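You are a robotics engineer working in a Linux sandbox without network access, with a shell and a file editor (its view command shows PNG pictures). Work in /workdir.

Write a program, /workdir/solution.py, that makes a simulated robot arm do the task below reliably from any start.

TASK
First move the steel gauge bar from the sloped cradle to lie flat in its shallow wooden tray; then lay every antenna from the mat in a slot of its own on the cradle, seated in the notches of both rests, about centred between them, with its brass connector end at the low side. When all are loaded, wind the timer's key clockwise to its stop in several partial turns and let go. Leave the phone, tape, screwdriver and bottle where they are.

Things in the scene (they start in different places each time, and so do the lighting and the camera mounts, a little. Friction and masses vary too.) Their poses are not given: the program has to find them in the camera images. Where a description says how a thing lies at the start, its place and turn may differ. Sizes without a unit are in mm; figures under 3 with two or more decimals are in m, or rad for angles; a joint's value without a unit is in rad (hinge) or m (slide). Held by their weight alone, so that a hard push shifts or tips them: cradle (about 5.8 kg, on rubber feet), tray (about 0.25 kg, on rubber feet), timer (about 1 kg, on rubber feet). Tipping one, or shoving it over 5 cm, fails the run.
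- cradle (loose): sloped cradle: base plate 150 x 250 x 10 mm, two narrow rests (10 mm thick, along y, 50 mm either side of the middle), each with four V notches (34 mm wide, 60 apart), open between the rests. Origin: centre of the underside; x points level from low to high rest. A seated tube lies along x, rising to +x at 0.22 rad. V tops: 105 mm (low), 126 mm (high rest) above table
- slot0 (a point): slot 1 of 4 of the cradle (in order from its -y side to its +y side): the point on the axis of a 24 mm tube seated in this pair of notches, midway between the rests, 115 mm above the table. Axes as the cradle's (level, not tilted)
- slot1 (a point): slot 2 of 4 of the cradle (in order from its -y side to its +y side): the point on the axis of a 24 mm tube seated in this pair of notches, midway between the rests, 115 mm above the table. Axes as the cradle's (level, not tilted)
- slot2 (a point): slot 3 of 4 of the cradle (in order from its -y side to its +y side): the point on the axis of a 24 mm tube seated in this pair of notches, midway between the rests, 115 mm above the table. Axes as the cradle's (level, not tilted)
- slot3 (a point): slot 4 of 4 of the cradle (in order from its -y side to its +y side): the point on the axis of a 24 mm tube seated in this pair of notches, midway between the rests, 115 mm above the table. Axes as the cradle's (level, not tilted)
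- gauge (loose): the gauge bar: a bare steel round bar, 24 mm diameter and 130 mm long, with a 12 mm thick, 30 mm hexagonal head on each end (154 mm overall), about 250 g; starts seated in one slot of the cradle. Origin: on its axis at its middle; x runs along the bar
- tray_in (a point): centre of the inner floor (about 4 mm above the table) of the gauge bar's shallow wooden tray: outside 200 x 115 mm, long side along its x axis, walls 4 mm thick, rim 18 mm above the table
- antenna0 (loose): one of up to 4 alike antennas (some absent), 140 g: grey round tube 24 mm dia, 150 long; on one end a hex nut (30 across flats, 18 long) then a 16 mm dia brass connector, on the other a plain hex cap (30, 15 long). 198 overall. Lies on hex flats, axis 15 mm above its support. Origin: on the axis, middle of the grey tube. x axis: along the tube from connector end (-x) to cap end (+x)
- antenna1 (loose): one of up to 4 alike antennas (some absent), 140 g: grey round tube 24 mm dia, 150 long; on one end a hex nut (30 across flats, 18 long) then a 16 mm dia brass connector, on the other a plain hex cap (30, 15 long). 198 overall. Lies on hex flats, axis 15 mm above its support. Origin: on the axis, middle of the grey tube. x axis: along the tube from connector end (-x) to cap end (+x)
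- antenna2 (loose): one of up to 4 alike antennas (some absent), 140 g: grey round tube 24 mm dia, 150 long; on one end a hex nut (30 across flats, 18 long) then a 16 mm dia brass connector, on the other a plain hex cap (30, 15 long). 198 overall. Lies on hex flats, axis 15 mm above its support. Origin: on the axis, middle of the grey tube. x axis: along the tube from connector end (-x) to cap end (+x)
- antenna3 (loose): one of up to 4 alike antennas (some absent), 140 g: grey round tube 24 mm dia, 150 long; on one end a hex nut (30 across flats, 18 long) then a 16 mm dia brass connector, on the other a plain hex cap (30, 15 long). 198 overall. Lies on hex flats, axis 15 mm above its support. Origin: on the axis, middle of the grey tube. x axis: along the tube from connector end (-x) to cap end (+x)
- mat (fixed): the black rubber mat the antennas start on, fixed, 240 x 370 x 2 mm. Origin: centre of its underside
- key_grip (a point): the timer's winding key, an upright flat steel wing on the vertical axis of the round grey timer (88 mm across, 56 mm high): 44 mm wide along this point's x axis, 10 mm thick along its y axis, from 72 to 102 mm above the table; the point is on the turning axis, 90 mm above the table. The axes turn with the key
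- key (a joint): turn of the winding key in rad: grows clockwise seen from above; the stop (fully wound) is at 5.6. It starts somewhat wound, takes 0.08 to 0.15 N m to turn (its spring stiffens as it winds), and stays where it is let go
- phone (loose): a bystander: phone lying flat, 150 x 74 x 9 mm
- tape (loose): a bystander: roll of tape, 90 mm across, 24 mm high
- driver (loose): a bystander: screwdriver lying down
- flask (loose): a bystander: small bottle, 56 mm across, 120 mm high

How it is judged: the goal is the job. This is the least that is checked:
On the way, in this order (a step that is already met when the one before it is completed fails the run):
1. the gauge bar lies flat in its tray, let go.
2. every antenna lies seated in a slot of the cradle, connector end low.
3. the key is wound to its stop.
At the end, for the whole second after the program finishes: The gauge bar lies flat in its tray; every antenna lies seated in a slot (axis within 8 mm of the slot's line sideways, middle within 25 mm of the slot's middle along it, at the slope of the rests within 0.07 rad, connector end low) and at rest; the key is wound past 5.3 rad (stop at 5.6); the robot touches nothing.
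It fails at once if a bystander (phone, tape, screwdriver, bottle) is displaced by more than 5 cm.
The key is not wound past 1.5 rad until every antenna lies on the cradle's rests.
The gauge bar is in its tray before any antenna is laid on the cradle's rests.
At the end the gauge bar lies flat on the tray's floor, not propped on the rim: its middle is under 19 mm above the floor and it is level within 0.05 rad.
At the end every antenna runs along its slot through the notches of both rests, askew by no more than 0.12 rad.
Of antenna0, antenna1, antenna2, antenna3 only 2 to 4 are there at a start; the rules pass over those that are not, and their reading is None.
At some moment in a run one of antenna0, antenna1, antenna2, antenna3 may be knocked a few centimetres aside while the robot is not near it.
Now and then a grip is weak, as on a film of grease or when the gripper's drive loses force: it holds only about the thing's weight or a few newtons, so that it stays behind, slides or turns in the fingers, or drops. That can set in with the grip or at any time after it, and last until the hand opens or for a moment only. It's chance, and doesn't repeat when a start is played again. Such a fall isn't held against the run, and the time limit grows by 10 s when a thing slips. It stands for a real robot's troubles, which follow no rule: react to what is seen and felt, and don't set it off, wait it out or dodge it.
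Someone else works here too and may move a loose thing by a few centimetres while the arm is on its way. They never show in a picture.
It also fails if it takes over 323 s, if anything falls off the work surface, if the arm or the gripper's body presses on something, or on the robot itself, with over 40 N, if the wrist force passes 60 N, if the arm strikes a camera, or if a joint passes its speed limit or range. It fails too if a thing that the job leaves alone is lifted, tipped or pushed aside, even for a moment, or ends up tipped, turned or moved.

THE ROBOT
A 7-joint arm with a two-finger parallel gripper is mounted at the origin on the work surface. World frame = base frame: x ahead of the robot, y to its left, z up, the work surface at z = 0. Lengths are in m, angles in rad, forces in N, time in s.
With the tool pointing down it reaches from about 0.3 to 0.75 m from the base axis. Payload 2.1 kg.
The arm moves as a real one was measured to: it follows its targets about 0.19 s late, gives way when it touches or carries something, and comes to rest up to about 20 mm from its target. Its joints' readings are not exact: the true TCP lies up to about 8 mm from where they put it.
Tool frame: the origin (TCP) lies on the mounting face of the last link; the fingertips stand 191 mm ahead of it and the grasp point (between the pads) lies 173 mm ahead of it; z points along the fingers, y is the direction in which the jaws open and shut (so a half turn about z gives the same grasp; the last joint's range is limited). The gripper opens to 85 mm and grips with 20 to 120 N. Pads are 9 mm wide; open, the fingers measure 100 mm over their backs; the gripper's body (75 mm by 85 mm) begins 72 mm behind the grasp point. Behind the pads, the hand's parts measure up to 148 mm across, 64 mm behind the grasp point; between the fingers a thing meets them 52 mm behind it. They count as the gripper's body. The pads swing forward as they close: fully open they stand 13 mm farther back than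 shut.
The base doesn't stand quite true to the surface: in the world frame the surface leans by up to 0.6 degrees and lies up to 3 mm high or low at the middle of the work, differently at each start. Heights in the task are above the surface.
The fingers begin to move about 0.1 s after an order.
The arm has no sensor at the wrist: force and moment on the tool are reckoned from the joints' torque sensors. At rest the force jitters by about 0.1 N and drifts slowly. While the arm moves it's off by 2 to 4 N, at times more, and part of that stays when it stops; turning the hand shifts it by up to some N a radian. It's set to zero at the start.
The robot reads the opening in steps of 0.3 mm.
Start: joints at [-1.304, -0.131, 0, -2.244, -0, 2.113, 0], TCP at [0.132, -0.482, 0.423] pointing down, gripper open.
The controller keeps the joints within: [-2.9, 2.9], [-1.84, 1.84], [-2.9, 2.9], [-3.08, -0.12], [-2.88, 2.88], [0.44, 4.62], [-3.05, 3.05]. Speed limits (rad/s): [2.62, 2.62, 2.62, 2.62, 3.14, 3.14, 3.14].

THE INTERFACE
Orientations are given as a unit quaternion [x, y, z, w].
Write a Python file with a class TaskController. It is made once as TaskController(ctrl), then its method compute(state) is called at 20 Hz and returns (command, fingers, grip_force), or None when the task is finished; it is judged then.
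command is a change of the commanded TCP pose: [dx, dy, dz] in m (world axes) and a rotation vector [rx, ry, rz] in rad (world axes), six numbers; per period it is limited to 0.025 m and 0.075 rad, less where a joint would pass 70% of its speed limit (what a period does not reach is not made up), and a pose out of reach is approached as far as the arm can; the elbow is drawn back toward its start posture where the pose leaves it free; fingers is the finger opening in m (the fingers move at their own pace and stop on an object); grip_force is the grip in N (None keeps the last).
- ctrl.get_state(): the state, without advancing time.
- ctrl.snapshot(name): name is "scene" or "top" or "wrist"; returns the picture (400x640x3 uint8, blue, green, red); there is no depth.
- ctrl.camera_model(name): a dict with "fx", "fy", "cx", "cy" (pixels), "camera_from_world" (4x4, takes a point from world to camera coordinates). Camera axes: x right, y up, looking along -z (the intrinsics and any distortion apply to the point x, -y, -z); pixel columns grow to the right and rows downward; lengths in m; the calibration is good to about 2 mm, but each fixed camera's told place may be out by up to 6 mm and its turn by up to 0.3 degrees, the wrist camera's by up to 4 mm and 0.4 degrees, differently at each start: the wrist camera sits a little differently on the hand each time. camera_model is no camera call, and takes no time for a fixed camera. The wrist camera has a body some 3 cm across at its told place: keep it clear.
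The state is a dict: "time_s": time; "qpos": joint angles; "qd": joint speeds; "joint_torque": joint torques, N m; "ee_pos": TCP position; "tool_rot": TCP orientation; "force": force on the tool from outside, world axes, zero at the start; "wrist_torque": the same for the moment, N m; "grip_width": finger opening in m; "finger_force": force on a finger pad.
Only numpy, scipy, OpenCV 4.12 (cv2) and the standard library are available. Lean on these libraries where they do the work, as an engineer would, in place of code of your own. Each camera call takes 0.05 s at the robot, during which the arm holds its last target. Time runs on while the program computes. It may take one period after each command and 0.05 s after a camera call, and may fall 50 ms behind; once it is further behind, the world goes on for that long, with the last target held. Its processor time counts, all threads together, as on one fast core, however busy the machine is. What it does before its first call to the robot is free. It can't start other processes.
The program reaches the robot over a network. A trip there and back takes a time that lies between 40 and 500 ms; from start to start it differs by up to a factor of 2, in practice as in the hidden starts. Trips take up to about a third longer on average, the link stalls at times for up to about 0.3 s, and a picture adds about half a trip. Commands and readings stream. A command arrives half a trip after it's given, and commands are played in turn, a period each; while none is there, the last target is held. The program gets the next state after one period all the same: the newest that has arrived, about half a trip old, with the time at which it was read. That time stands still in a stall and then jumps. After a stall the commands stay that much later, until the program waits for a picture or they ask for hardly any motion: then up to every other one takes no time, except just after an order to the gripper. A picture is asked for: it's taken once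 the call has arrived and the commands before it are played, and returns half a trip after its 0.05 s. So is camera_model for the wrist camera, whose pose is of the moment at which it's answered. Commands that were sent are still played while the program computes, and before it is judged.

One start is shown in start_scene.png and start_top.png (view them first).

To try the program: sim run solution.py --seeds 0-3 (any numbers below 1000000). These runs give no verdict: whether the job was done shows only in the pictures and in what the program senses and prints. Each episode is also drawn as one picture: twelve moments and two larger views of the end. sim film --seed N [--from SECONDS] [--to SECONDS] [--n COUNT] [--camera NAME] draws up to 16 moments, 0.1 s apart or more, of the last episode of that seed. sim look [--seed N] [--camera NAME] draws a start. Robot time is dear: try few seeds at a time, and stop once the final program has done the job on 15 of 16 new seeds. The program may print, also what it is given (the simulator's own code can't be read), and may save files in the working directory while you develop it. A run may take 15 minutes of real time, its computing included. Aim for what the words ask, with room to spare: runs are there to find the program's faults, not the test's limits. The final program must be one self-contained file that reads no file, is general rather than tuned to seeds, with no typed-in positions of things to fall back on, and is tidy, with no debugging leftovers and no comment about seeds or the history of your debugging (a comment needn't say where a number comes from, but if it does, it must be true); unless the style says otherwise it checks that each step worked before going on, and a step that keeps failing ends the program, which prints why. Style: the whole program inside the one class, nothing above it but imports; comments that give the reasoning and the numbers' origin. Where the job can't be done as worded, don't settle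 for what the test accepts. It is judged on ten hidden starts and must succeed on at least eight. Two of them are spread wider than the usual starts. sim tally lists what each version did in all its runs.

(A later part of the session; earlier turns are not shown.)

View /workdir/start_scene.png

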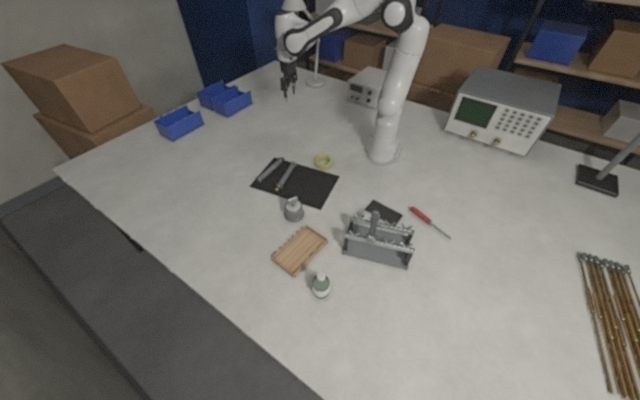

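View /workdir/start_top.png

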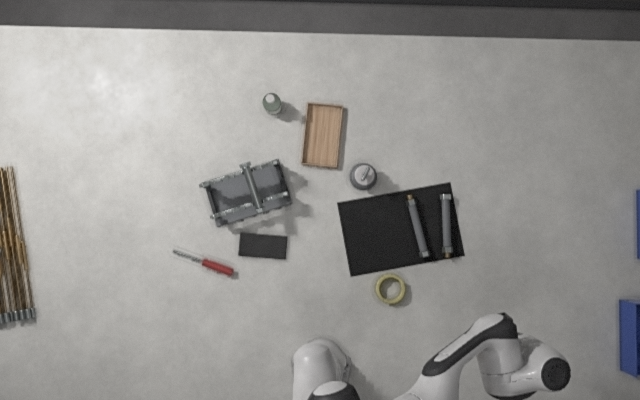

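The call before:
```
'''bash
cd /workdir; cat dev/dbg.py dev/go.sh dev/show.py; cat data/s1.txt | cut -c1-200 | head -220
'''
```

```text


import pickle, time, traceback, zlib, os
Base = TaskController
np.set_printoptions(precision=3, suppress=True, linewidth=200)
class TaskController(Base):
    def __init__(s, ctrl):
        s.L=[];s.P=[];s.T=[];s.top=None;s.cpu=0
        super().__init__(ctrl)
    def say(s,*a):
        line='%6.1f '%s.state['time_s']+' '.join(str(x) for x in a);s.T.append(line)
    def fmt(s,p): return None if p is None else '%s %s'%(np.round(p[:3,3]*1e3,1),np.round(Rotation.from_matrix(p[:3,:3]).as_euler('ZYX'),3))
    def top_view(s):
        v=super().top_view()
        if s.top is None: s.top=(v.image,v.model)
        return v
    def calibrate_wrist(s,im,told):
        r=super().calibrate_wrist(im,told);s.say('calib',(r-told)[:3,3]*1e3,'lag',s.lag);return r
    def look(s):
        v=yield from super().look()
        s.P.append(dict(t=s.state['time_s'],im=v.image,model=v.model,pose=v.pose,hand=s.hand(),w=s.state['grip_width'],fits=[],cradle=s.cradle.copy(),cargo={k:x[1] for k,x in s.cradle_shape.cargo.items()}))
        s.say('LOOK',len(s.P)-1,'goal',s.goal,'err',np.round(s.error()*1e3,1));return v
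    def name(s,sh): return [k for k,x in s.__dict__.items() if x is sh][0]
    def note(s,sh,p,v):
        if p is not None: s.P[-1]['fits'].append((s.name(sh),p))
    def relocate(s,v,sh,p,reach,turn,least):
        t=time.process_time();r=super().relocate(v,sh,p,reach,turn,least)
        q=r if r is not None else super().relocate(v,sh,p,reach,turn,0)
        s.note(sh,q,v);s.say('  ',s.name(sh),s.fmt(q),'score %.2f'%(v.score(sh,q) if q is not None else 0),'' if r is not None else 'REJECT','cpu %.2f'%(time.process_time()-t));return r
    def fit_bar(s,v,sh,p,f):
        r=super().fit_bar(v,sh,p,f);s.say('      fit',s.name(sh),s.fmt(r[0]),'%.2f'%r[1])
        if r[1]>s.least_score(sh)-.1: s.note(sh,r[0],v)
        return r
    def see_held(s,v,sh):
        r=super().see_held(v,sh);s.say('   held',r,s.fmt(s.held));return r
    def see_gauge_in_tray(s,v):
        r=super().see_gauge_in_tray(v);s.say('   intray',r,s.fmt(np.linalg.inv(s.tray)@s.gauge));return r
    def turn_key(s,a):
        y=s.heading(s.hand())[0];r=yield from super().turn_key(a);s.say('turn',a,'from %.3f'%y,'felt',r,'end %.3f'%s.heading(s.hand())[0]);return r
    def press(s,d):
        f=s.state['force'];yield from super().press(d);s.say('press',d,s.state['force']-f)
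    def plan_grasp(s,sh,bar,sense,nb):
        g,o=super().plan_grasp(sh,bar,sense,nb);s.say('   plan shift %.0f open %.0f room %.0f nb %d'%(1e3*(g[:3]-bar[:3,3])@bar[:3,0],o*1e3,1e3*s.hand_shape(o).clearance(s.pose(g[:3],*g[3:]),s.obstacles([(s.antenna_shape,x) for x in nb])),len(nb)));return g,o
    def seat_of(s,bar,*a):
        r=super().seat_of(bar,*a);s.say('   seat',r,None if r is None else s.fmt(np.linalg.inv(s.cradle@s.seat(r))@bar));return r
    def lower(s,g,*a):
        f=s.state['force'];r=yield from super().lower(g,*a);s.say('lower',r,'err',np.round(s.error()*1e3,1),'dF',s.state['force']-f);return r
    def settle(s,*a):
        t=s.state['time_s'];r=yield from super().settle(*a);s.say('settle',r,'%.1fs'%(s.state['time_s']-t),np.round(s.error()*1e3,1));return r
    def fingers(s,*a):
        t=s.state['time_s'];r=yield from super().fingers(*a);s.say('fingers',a,'%.1f'%(r*1e3),'%.1fs'%(s.state['time_s']-t),'F %.0f'%s.state['finger_force']);return r
    def compute(s,st):
        try: r=super().compute(st)
        except Exception: traceback.print_exc();print(traceback.format_exc());r=None
        if hasattr(s,'trim'): s.L.append((dict(st),s.goal.copy(),s.trim.copy(),s.opening,80))
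        if r is None or (st['time_s']>318 and not hasattr(s,'saved')):
            s.saved=1;tag='%08x'%zlib.crc32(s.top[0].tobytes())
            pickle.dump(dict(L=s.L,P=s.P,top=s.top),open('/workdir/data/run_%s.pkl'%tag,'wb'))
            open('/workdir/data/run_%s.txt'%tag,'w').write('\n'.join(s.T)+'\n');print('tag',tag,'cpu %.1f'%time.process_time())
        return r
#!/bin/bash
# usage: go.sh seeds [extra.py]
cd /workdir; cat solution.py dev/dbg.py $2 > dev/run.py
sim run dev/run.py --seeds $1 > data/out.txt; cat data/out.txt
awk '/^seed [0-9]+:/{s=$2;sub(":","",s)} /tag /{print s,$2}' data/out.txt | while read s t; do mv data/run_$t.pkl data/s$s.pkl; mv data/run_$t.txt data/s$s.txt; done
import sys,pickle,cv2,numpy as np
sys.path.insert(0,'/workdir')
from solution import TaskController as C
np.set_printoptions(precision=3,suppress=True,linewidth=200)
c=C.__new__(C);c.build_shapes()
def view(p): return C.View(p['im'],p['model'],p['pose'],[(c.hand_shape(p['w']),p['hand'])])
def draw(v,items,k=1.5,gain=1.2):
    im=cv2.resize(cv2.convertScaleAbs(v.image,alpha=gain),None,fx=k,fy=k,interpolation=cv2.INTER_CUBIC)
    cols=[(0,0,255),(0,255,0),(255,0,0),(0,255,255),(255,0,255),(255,255,0)]
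    for j,(sh,po) in enumerate(items):
        for p in v.project(sh.cloud(po,v.outline(sh,po))): cv2.circle(im,tuple(np.rint(((p+.5)*k-.5)*4).astype(int)),3,cols[j%6],-1,cv2.LINE_AA,2)
    return im
def sheet(out,n=2,f='/workdir/m.png'):
    while len(out)%n: out.append(out[0]*0)
    cv2.imwrite(f,np.vstack([np.hstack(out[i:i+n]) for i in range(0,len(out),n)]))
def load(s): return pickle.load(open(f'/workdir/data/s{s}.pkl','rb'))
if __name__=='__main__':
    out=[];args=sys.argv[1:];raw=args[0]=='raw';args=args[raw:]
    for a in args:
        s,i=a.split(':');p=load(s)['P'][int(i)]
        im=draw(view(p),[] if raw else [(getattr(c,n),po) for n,po in p['fits']],1.5 if len(args)<7 else 1);cv2.putText(im,a,(5,25),0,.8,(255,0,0),2);out.append(im)
    sheet(out,2 if len(args)<7 else 3)
   0.4 calib [-1.982  2.785 -1.177] lag 7
   5.7 LOOK 0 goal [0.643 0.23  0.205 0.329 0.   ] err [  3.   -1.   -4.3  -3.1 -20.6  -7.2]
   5.7    cradle_shape [660.3 213.   -3.5] [ 0.389  0.002 -0.016] score 0.61  cpu 0.30
   5.7       fit gauge_shape [711.3 139.3 117. ] [ 0.374 -0.217  0.178] 0.35
   5.7       fit gauge_shape [670.  185.6 115.9] [ 0.393 -0.222 -0.017] 0.69
   5.7       fit gauge_shape [632.8 235.9 106.9] [ 0.388 -0.218 -0.018] -0.00
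   5.7       fit gauge_shape [642.7 306.9 114.2] [ 0.404 -0.22   0.364] 0.19
   7.4 LOOK 1 goal [0.67  0.186 0.205 0.393 0.   ] err [  2.3  -0.7  -3.4  -5.1 -21.5 -10.6]
   7.4    cradle_shape [658.6 211.9  -4.3] [ 0.392  0.005 -0.017] score 0.58  cpu 0.27
   7.4       fit gauge_shape [668.2 184.4 117.8] [ 0.394 -0.198  0.014] 0.68
   7.4       fit gauge_shape [712.3 139.1 109.1] [ 0.422 -0.168  0.076] 0.50
   7.4       fit gauge_shape [669.7 180.6 118.7] [ 0.462 -0.182  0.051] 0.44
   7.4       fit gauge_shape [712.3 143.1 104.6] [ 0.365 -0.235 -0.07 ] 0.33
   7.4       fit gauge_shape [719.6 122.7  98.9] [ 0.299 -0.222  0.065] 0.26
   7.4    plan shift 0 open 46 room 36 nb 4
   9.4 LOOK 2 goal [0.667 0.184 0.169 0.394 0.198] err [ 6.5  0.7 -4.5 -8.2  8.1 -9.8]
   9.4       fit gauge_shape [665.9 188.  117.7] [ 0.398 -0.204  0.013] 0.77
   9.4       fit gauge_shape [668.2 185.  116.5] [ 0.455 -0.218  0.03 ] 0.49
   9.4    plan shift -0 open 46 room 35 nb 4
  10.6 settle True 0.8s [ 4.9  0.6 -3.2 -2.9  4.2 -4.1]
  12.6 lower True err [-4.4 -1.3  1.2 -0.4  0.9 -0.1] dF [-0.549  0.123  1.15 ]
  13.1 fingers (0,) 19.3 0.5s F 81
  15.2 LOOK 3 goal [0.665 0.188 0.205 0.398 0.   ] err [ 0.1  2.  -8.  19.2 -8.1 12.4]
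  15.2       fit gauge_shape [669.2 191.4 190.6] [ 0.415 -0.018 -0.107] 0.70
  15.2    held True [ 4.5 -0.1 -6.5] [ 0.005 -0.002 -0.121]
  17.0 LOOK 4 goal [ 0.562 -0.017  0.205  0.005  0.   ] err [ 2.5 -1.6 -6.2 -8.5 22.  20.8]
  17.0       fit gauge_shape [569.1 -18.6 190.8] [ 0.026 -0.009 -0.141] 0.84
  17.0    held True [ 5.2  0.1 -7.9] [-0.    -0.031 -0.133]
  17.0    tray_shape [575.5 -38.4   5.3] [ 0.019  0.001 -0.   ] score 0.96  cpu 0.17
  18.8 LOOK 5 goal [ 0.571 -0.039  0.075  0.019 -0.033] err [ -2.4  -1.   -8.6 -15.8  10.7  -6.3]
  18.8       fit gauge_shape [573.8 -40.2  59.7] [ 0.012 -0.023 -0.196] 0.76
  18.8    held True [ 5.9 -0.7 -6.7] [-0.001 -0.067 -0.181]
  18.8    tray_shape [575.6 -33.2   2.7] [ 0.022 -0.001  0.   ] score 0.99  cpu 0.12
  19.6 settle True 0.4s [ -1.7   0.3  -4.7 -10.8 -16.2   0.2]
  21.8 lower True err [ 1.8 -1.   0.3  0.5  1.7 -3. ] dF [ 0.011 -0.604  4.187]
  22.1 fingers (0.042,) 41.8 0.4s F 0
  24.1 LOOK 6 goal [ 0.576 -0.033  0.205  0.022  0.   ] err [ 4.5  1.6 -3.2  7.8 15.5 -1.2]
  24.1    tray_shape [574.9 -39.5   3.9] [ 0.018  0.01  -0.006] score 0.98  cpu 0.15
  24.1    intray True [ 6.8 -1.5 19. ] [-0.006  0.     0.   ]
  27.2 LOOK 7 goal [ 0.604 -0.169  0.205  2.578  0.   ] err [ -1.7   3.3  -3.3   5.1  -4.7 -17.2]
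  27.2       fit antenna_shape [ 610.4 -195.1   25.4] [2.702 0.038 0.037] 0.95
  27.2       fit antenna_shape [ 599.5 -291.7   26.9] [-0.382 -0.011 -0.064] 0.97
  27.2       fit antenna_shape [ 611.9 -192.2   22.4] [2.654 0.02  0.079] 0.64
  27.2       fit antenna_shape [ 586.  -204.7   21.9] [-0.44   0.031  0.067] 0.35
  27.2       fit antenna_shape [ 614.4 -183.5   22. ] [ 2.868 -0.007  0.03 ] 0.24
  27.2    seat None None
  27.2    plan shift -6 open 46 room 33 nb 1
  29.2 LOOK 8 goal [ 0.616 -0.198  0.077  2.541  0.   ] err [ -3.5   4.2  -7.   19.4  23.4 -11.7]
  29.2       fit antenna_shape [ 611.7 -191.3   24.1] [2.703 0.03  0.012] 0.95
  29.2       fit antenna_shape [ 606.4 -211.4   29.3] [-0.37  -0.003  0.15 ] 0.34
  29.2    plan shift -6 open 46 room 34 nb 1
  29.9 settle True 0.4s [ -3.2   4.2  -0.6  18.7  22.4 -11.5]
  31.2 lower True err [-0.9  0.3 -1.2  1.   2.3 -0.9] dF [-1.957 -0.979  0.863]
  31.7 fingers (0,) 19.3 0.5s F 78
  33.7 LOOK 9 goal [ 0.617 -0.194  0.205  2.547  0.   ] err [ -2.2  -1.6  -5.7 -10.6   5.9   1.5]
  33.7       fit antenna_shape [ 594.9 -181.4  193.5] [-0.588  0.021  0.004] 0.17
  33.7       fit antenna_shape [ 618.8 -197.8  200.3] [-0.569 -0.998  0.01 ] 0.11
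  33.7       fit antenna_shape [ 617.4 -196.7  197.5] [-0.593 -0.901 -0.054] 0.05
  33.7       fit antenna_shape [ 637.3 -210.5  221.5] [2.563 0.806 0.078] 0.23
  33.7       fit antenna_shape [ 641.  -212.2  219.6] [2.572 0.701 0.005] 0.20
  33.7       fit antenna_shape [ 575.6 -169.   161.5] [-0.58  -0.59   0.048] 0.14
  33.7       fit antenna_shape [ 571.1 -166.2  165.1] [-0.589 -0.498  0.004] 0.13
  33.7       fit antenna_shape [ 575.1 -169.2  173.8] [-0.588 -0.38  -0.056] 0.13
  33.7       fit antenna_shape [ 568.3 -164.5  176.9] [-0.584 -0.289 -0.004] 0.12
  33.7       fit antenna_shape [ 567.1 -164.   182.1] [-0.583 -0.181 -0.024] 0.14
  33.7       fit antenna_shape [ 574.4 -168.5  186.2] [-0.588 -0.126 -0.061] 0.15
  33.7       fit antenna_shape [ 564.  -160.8  195.4] [-0.595  0.057  0.   ] 0.12
  33.7       fit antenna_shape [ 623.9 -201.   191.5] [-0.602  0.164 -0.057] 0.15
  33.7       fit antenna_shape [ 607.9 -189.7  195.1] [-0.595  0.206 -0.02 ] 0.17
  33.7       fit antenna_shape [ 608.4 -189.9  196.8] [-0.609  0.382 -0.119] 0.16
  33.7       fit antenna_shape [ 609.1 -190.3  197.3] [-0.609  0.464 -0.079] 0.15
  33.7       fit antenna_shape [ 575.9 -167.4  220.3] [-0.6    0.523 -0.015] 0.14
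  33.7       fit antenna_shape [ 577.9 -169.   224.3] [-0.6    0.62   0.005] 0.16
  33.7       fit antenna_shape [ 584.2 -173.1  223.4] [-0.601  0.692 -0.011] 0.17
  33.7       fit antenna_shape [ 587.  -175.1  227.7] [-0.6    0.814  0.033] 0.16
  33.7       fit antenna_shape [ 588.3 -176.1  234. ] [-0.605  0.908  0.094] 0.13
  33.7       fit antenna_shape [ 596.1 -181.7  237.4] [-0.602  1.074  0.047] 0.14
  33.7    held False [ 6.2  0.  -6. ] [0. 0. 0.]
  37.7 LOOK 10 goal [ 0.609 -0.175  0.205 -0.32   0.   ] err [  5.9  -4.2  -7.3 -13.4  12.6  21.1]
  37.7       fit antenna_shape [ 622.7 -181.1  191.7] [-0.326 -0.005  0.036] 0.56
  37.7       fit antenna_shape [ 601.  -174.4  215.3] [-0.326  1.002 -0.01 ] 0.05
  37.7       fit antenna_shape [ 654.2 -193.   141.8] [-0.337  0.876 -0.017] 0.22
  37.7       fit antenna_shape [ 656.7 -192.   149.2] [ 2.818 -0.794 -0.04 ] 0.27
  37.7       fit antenna_shape [ 657.1 -191.9  155.8] [ 2.841 -0.685  0.048] 0.30
  37.7       fit antenna_shape [ 664.6 -194.7  157. ] [ 2.839 -0.575 -0.016] 0.44
  37.7       fit antenna_shape [ 667.1 -196.4  161.5] [ 2.832 -0.486  0.063] 0.34
  37.7       fit antenna_shape [ 609.7 -178.6  193.6] [ 2.818 -0.329  0.08 ] 0.39
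  37.7       fit antenna_shape [ 611.5 -179.   192.7] [ 2.812 -0.287  0.056] 0.37
  37.7       fit antenna_shape [ 619.9 -182.   190.4] [-0.341  0.153  0.07 ] 0.43
  37.7       fit antenna_shape [ 619.9 -180.   191. ] [ 2.826 -0.129 -0.048] 0.31
  37.7       fit antenna_shape [ 622.9 -180.7  191.8] [-0.305 -0.003 -0.058] 0.47
  37.7       fit antenna_shape [ 623.4 -181.   193.1] [-0.306 -0.124  0.189] 0.42
  37.7       fit antenna_shape [ 623.9 -181.2  193.7] [-0.298 -0.194  0.129] 0.39
  37.7       fit antenna_shape [ 623.6 -181.3  194.5] [-0.297 -0.329  0.071] 0.29
  37.7       fit antenna_shape [ 622.  -181.   194.6] [ 2.831  0.489 -0.093] 0.31
  37.7       fit antenna_shape [ 621.7 -180.8  195.9] [ 2.831  0.544 -0.063] 0.31
  37.7       fit antenna_shape [ 632.1 -184.1  205.2] [ 2.84   0.633 -0.103] 0.31
  37.7       fit antenna_shape [ 631.7 -183.9  205.3] [ 2.842  0.647 -0.097] 0.31
  37.7       fit antenna_shape [ 616.6 -179.4  193.1] [2.839 0.78  0.071] 0.29
  37.7       fit antenna_shape [ 633.8 -184.7  220.4] [ 2.853  0.949 -0.137] 0.27
  37.7       fit antenna_shape [ 634.9 -184.9  224.4] [ 2.862  0.998 -0.123] 0.27
  37.7    held True [ 7.7  0.5 -6. ] [-0.027 -0.013  0.053]
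  40.1 LOOK 11 goal [ 0.608 -0.175  0.071 -0.32  -0.013] err [-2.6 -0.7 -9.  -6.  15.6 19. ]
  40.1       fit antenna_shape [ 611.7 -178.1   55.6] [-0.364 -0.025  0.057] 0.94
  40.1    held True [ 7.1 -0.7 -6. ] [-0.064 -0.05   0.069]
  40.7 settle True 0.4s [ -1.8   0.6  -3.1  -9.  -16.7  18.5]
  42.8 lower True err [-1.2  0.9  5.2  4.1 10.4 -1. ] dF [-3.5    1.303  9.72 ]
  43.1 fingers (0.042,) 40.9 0.4s F 0
  45.5 LOOK 12 goal [ 0.598 -0.272  0.205 -0.419  0.   ] err [-6.5  1.6 -0.9  1.7 11.3 -8.4]
  45.5       fit antenna_shape [ 541.9 -207.6   29.6] [-0.467 -0.012 -0.03 ] 0.83
  45.5       fit antenna_shape [ 610.  -181.5   19.4] [-0.384  0.018 -0.017] 0.92
  45.5       fit antenna_shape [ 572.9 -380.4   24.1] [ 2.978 -0.034  0.006] 0.85
  45.5       fit antenna_shape [ 572.9 -386.4   24.3] [ 2.914  0.029 -0.028] 0.53
  45.5       fit antenna_shape [ 613.7 -171.6   19. ] [-0.316 -0.002  0.049] 0.62
  45.5    seat None None
  45.5    plan shift -6 open 46 room 6 nb 2
  47.9 LOOK 13 goal [ 0.537 -0.205  0.08  -0.467  0.   ] err [-1.6  0.6 -6.2  5.9 11.7 13.7]
  47.9       fit antenna_shape [ 548.7 -202.2   25.3] [-0.463 -0.052 -0.099] 1.00
  47.9       fit antenna_shape [ 546.4 -206.5   19.6] [-0.513 -0.031 -0.16 ] 0.59
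  47.9    plan shift -6 open 31 room 5 nb 2
  49.0 settle True 0.6s [-4.8  1.8  0.1  8.2  6.9 13. ]
  50.3 lower True err [ 0.2 -0.2 -0.7  0.2  2.5  0. ] dF [-1.569 -0.095  0.656]
  50.7 fingers (0,) 18.7 0.4s F 80
  52.7 LOOK 14 goal [ 0.543 -0.199  0.205 -0.463  0.   ] err [  5.5   0.2  -3.9   1.4 -11.6   2.3]
  52.7       fit antenna_shape [ 552.9 -201.4  194.6] [-0.448 -0.082 -0.079] 0.94
  52.7    held True [ 4.5 -0.2 -6.5] [ 0.013 -0.072 -0.085]
  55.5 LOOK 15 goal [0.619 0.295 0.205 0.396 0.   ] err [  1.6  -1.4  -6.9  -0.8 -16.5   0.2]
  55.5       fit antenna_shape [624.9 295.6 191.2] [ 0.413 -0.073 -0.01 ] 0.94
  55.5    held True [ 4.4  0.2 -7. ] [ 0.016 -0.058 -0.002]
  55.5    cradle_shape [664.4 207.7  -1.2] [ 0.389 -0.002 -0.021] score 0.71  cpu 0.30
  57.3 LOOK 16 goal [0.624 0.291 0.162 0.394 0.164] err [  5.9   1.1  -8.4 -12.4   8.2  -8. ]
  57.3       fit antenna_shape [634.9 294.9 147.8] [ 0.41  -0.214 -0.017] 0.86
  57.3    held True [ 4.5  0.7 -6.3] [ 0.022 -0.062 -0.005]
  57.3    cradle_shape [659.2 214.4   2.3] [ 0.384 -0.002 -0.018] score 0.60  cpu 0.28
  58.8 settle True 0.9s [ 4.4  0.7 -5.  -5.   3.9 -4.7]
  60.7 lower False err [-5.3  0.6  8.3  4.5 -2.4 -2.1] dF [-5.265 -1.892  9.189]
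  61.9 LOOK 17 goal [0.62  0.298 0.166 0.388 0.159] err [  5.2   0.9 -16.1  10.2 -24.4  -2. ]
  61.9       fit antenna_shape [629.7 301.2 143.8] [ 0.408 -0.245 -0.011] 0.91
  61.9    held True [ 4.4  0.6 -6.5] [ 0.021 -0.059 -0.007]
  61.9    cradle_shape [662.  212.2  -0.4] [ 0.398  0.004 -0.016] score 0.61  cpu 0.28
  63.6 settle True 1.2s [ 2.2  0.2 -4.3  1.  -2.9 -0.6]
  65.3 lower False err [-2.1  4.5 -2.4  6.8  3.9  2.6] dF [-4.339  1.305  9.263]
  65.7 fingers (0.042,) 40.6 0.4s F 0
  67.5 LOOK 18 goal [0.627 0.297 0.205 0.401 0.   ] err [  2.3  -0.3  -3.7   2.4 -19.5  -5.5]
  67.5    cradle_shape [662.4 210.2   2.4] [ 0.387 -0.011 -0.022] score 0.66  cpu 0.27
  67.5       fit antenna_shape [626.8 298.3 118.7] [ 0.391 -0.23  -0.007] 0.89
  67.5    seat 3 [2.2 2.5 2.9] [-0.     0.     0.015]
  71.8 LOOK 19 goal [ 0.573 -0.356  0.205 -3.299  0.   ] err [ 3.  -2.3 -7.9 -2.9 11.6 16.3]
  71.8       fit antenna_shape [ 570.1 -379.    25.7] [2.994 0.009 0.04 ] 0.96
  71.8       fit antenna_shape [ 519.2 -457.8   30.2] [-0.402  0.031 -0.083] 0.86
  71.8       fit antenna_shape [ 519.2 -457.8   30.4] [-0.4    0.026 -0.078] 0.87
  71.8       fit antenna_shape [ 570.5 -372.2   23.8] [ 3.091 -0.005  0.128] 0.36
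  71.8       fit antenna_shape [ 569.5 -386.2   26.2] [ 3.1   -0.004 -0.079] 0.50
  71.8    seat None None
  71.8    plan shift -6 open 46 room 30 nb 1
  73.5 LOOK 20 goal [ 0.576 -0.38   0.077 -3.289  0.   ] err [-4.1  3.2 -7.   5.  22.8 -6. ]
  73.5       fit antenna_shape [ 575.3 -376.6   24.8] [ 3.001 -0.014  0.047] 0.97
  73.5       fit antenna_shape [ 578.8 -370.3   25. ] [-0.049  0.014 -0.06 ] 0.29
  73.5    plan shift -6 open 46 room 32 nb 1
  74.6 settle True 0.8s [-4.8  3.1 -1.9  8.4 15.1 11.5]
  75.9 lower True err [-0.8  0.3  0.4  0.3  2.2  0.2] dF [0.027 1.024 1.974]
  76.4 fingers (0,) 18.7 0.5s F 80
  78.3 LOOK 21 goal [ 0.581 -0.377  0.205 -3.282  0.   ] err [ 2.1  0.1 -5.4 -0.3  1.9  8.7]
  78.3       fit antenna_shape [ 576.4 -376.1  193.1] [ 3.003 -0.042 -0.018] 0.94
  78.3    held True [ 7.  -0.4 -6.6] [-0.007 -0.04  -0.019]
  82.4 LOOK 22 goal [0.642 0.237 0.205 0.392 0.   ] err [  1.   -0.5 -11.1 -10.8  11.1  -9.8]
  82.4       fit antenna_shape [649.5 238.3 187.1] [ 0.375 -0.037  0.015] 0.92
  82.4    held True [ 7.1 -0.6 -6.7] [-0.007 -0.051  0.021]
  82.4    cradle_shape [661.9 209.2  -1.8] [ 0.387 -0.004 -0.022] score 0.70  cpu 0.31
  82.4       fit antenna_shape [627.3 295.8 111.6] [ 0.39  -0.223 -0.192] 0.46
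  85.7 LOOK 23 goal [ 0.565 -0.308  0.205 -0.32   0.   ] err [ 3.2 -3.3 -7.6 -5.7 24.2  1.2]
  85.7       fit antenna_shape [ 574.3 -313.6  191.4] [-0.326 -0.033 -0.046] 1.00
  85.7    held True [ 7.1 -0.4 -5.8] [-0.008 -0.054 -0.032]
  87.1 LOOK 24 goal [ 0.565 -0.308  0.071 -0.32  -0.054] err [-3.2  1.5 -9.  -2.7 13.   7. ]
  87.1       fit antenna_shape [ 567.9 -308.4   55.5] [-0.317  0.003 -0.03 ] 0.94
  87.1    held True [ 7.1 -0.  -6. ] [-0.004 -0.062 -0.023]
  87.7 settle True 0.3s [-2.2  2.1 -3.  -2.4  2.6  7.1]
  89.8 lower True err [-1.7  0.9  5.8  4.8  1.5  3.6] dF [-3.278  3.584 10.95 ]
  90.1 fingers (0.042,) 40.6 0.4s F 0
  94.4 LOOK 25 goal [0.628 0.295 0.205 0.392 0.   ] err [-0.3 -2.9 -2.2 -5.9 -9.9  4.9]
  94.4    cradle_shape [662.8 210.    2. ] [ 0.385 -0.013 -0.023] score 0.58  cpu 0.25
  94.4       fit antenna_shape [627.1 298.1 118.4] [ 0.393 -0.218 -0.015] 0.88
  94.4       fit antenna_shape [630.  296.  116.7] [ 0.438 -0.202  0.064] 0.48
  94.4       fit antenna_shape [624.8 303.2 119.7] [-2.838  0.191  0.119] 0.37
  94.4       fit antenna_shape [706.9 183.9 110.2] [-2.625  0.211 -0.023] 0.27
  94.4       fit antenna_shape [710.6 176.7 104.6] [-2.562  0.211 -0.029] 0.26
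  94.4    seat 3 [2.2 2.4 3.1] [0.002 0.015 0.009]
  94.4    seat 3 [2.2 2.4 3.1] [0.002 0.015 0.009]
  98.6 LOOK 26 goal [ 0.518 -0.436  0.205 -0.419  0.   ] err [ 5.3 -3.2 -4.6  1.6  9.1 -0.2]
  98.6       fit antenna_shape [ 516.6 -459.5   25.2] [-0.396  0.027 -0.091] 1.00
  98.6       fit antenna_shape [ 562.3 -313.6   21.1] [-0.317  0.041 -0.043] 0.97
  98.6       fit antenna_shape [ 515.6 -462.8   22.6] [-0.341  0.003 -0.039] 0.56
  98.6       fit antenna_shape [ 514.6 -463.9   24.1] [-0.457  0.014 -0.069] 0.66
  98.6       fit antenna_shape [ 518.3 -456.1   22.1] [-0.448 -0.007 -0.115] 0.56
  98.6    seat None None
  98.6    plan shift -6 open 46 room 63 nb 1
 100.3 LOOK 27 goal [ 0.511 -0.457  0.076 -0.396  0.   ] err [ -0.    3.1  -6.8   5.5   7.9 -12.9]
 100.3       fit antenna_shape [ 521.3 -456.1   28.2] [-0.387 -0.017 -0.072] 1.04
 100.3       fit antenna_shape [ 522.6 -452.3   23.3] [-0.341  0.005 -0.063] 0.61
 100.3    plan shift -6 open 46 room 62 nb 1
 101.1 settle True 0.4s [-0.2  4.5 -0.8  7.2  6.4 -5.9]
 102.3 lower True err [-0.8  0.7 -1.   1.1  2.   1.6] dF [ 1.572 -0.675  1.096]
 102.8 fingers (0,) 18.7 0.5s F 80
 104.8 LOOK 28 goal [ 0.516 -0.454  0.205 -0.387  0.   ] err [  4.4  -0.6  -5.   -3.3 -14.7  16.5]
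 104.8       fit antenna_shape [ 525.6 -456.8  192.8] [-0.376 -0.025 -0.035] 0.94
 104.8    held True [ 5.8 -0.3 -7.3] [-0.005 -0.01  -0.037]
 108.2 LOOK 29 goal [0.643 0.237 0.205 0.391 0.   ] err [  5.7   0.2  -6.7  -1.6 -12.9   4.8]
 108.2       fit antenna_shape [654.8 238.9 191.5] [ 0.386 -0.058 -0.04 ] 0.87
 108.2    held True [ 6.4 -0.9 -6.9] [-0.01  -0.047 -0.034]
 108.2    cradle_shape [661.5 208.8  -2.4] [ 0.387 -0.002 -0.026] score 0.70  cpu 0.32
 108.2       fit antenna_shape [625.4 298.4 110.4] [ 0.42  -0.218 -0.172] 0.63
 108.2    seat 3 [0.6 3.6 0.1] [ 0.027  0.003 -0.139]
 110.1 LOOK 30 goal [0.642 0.236 0.161 0.392 0.175] err [  5.5   0.8  -8.5 -11.2  11.1  -9.8]
 110.1       fit antenna_shape [654.8 239.2 147.7] [ 0.373 -0.213 -0.038] 0.79
 110.1    held True [ 6.4 -0.9 -6.2] [-0.011 -0.052 -0.034]
 110.1    cradle_shape [659.4 213.9  -0. ] [ 0.388 -0.002 -0.016] score 0.63  cpu 0.30
 110.1       fit antenna_shape [623.8 301.4 114.6] [ 0.416 -0.22  -0.089] 0.57
 110.1    seat 3 [0.6 2.6 1. ] [ 0.024  0.002 -0.067]
 111.6 settle True 0.9s [ 4.   0.8 -4.9 -3.1  4.6 -5. ]
 113.5 lower False err [-5.   1.7 -6.7  3.5 -4.1  4.4] dF [-3.887  2.107  9.842]
```

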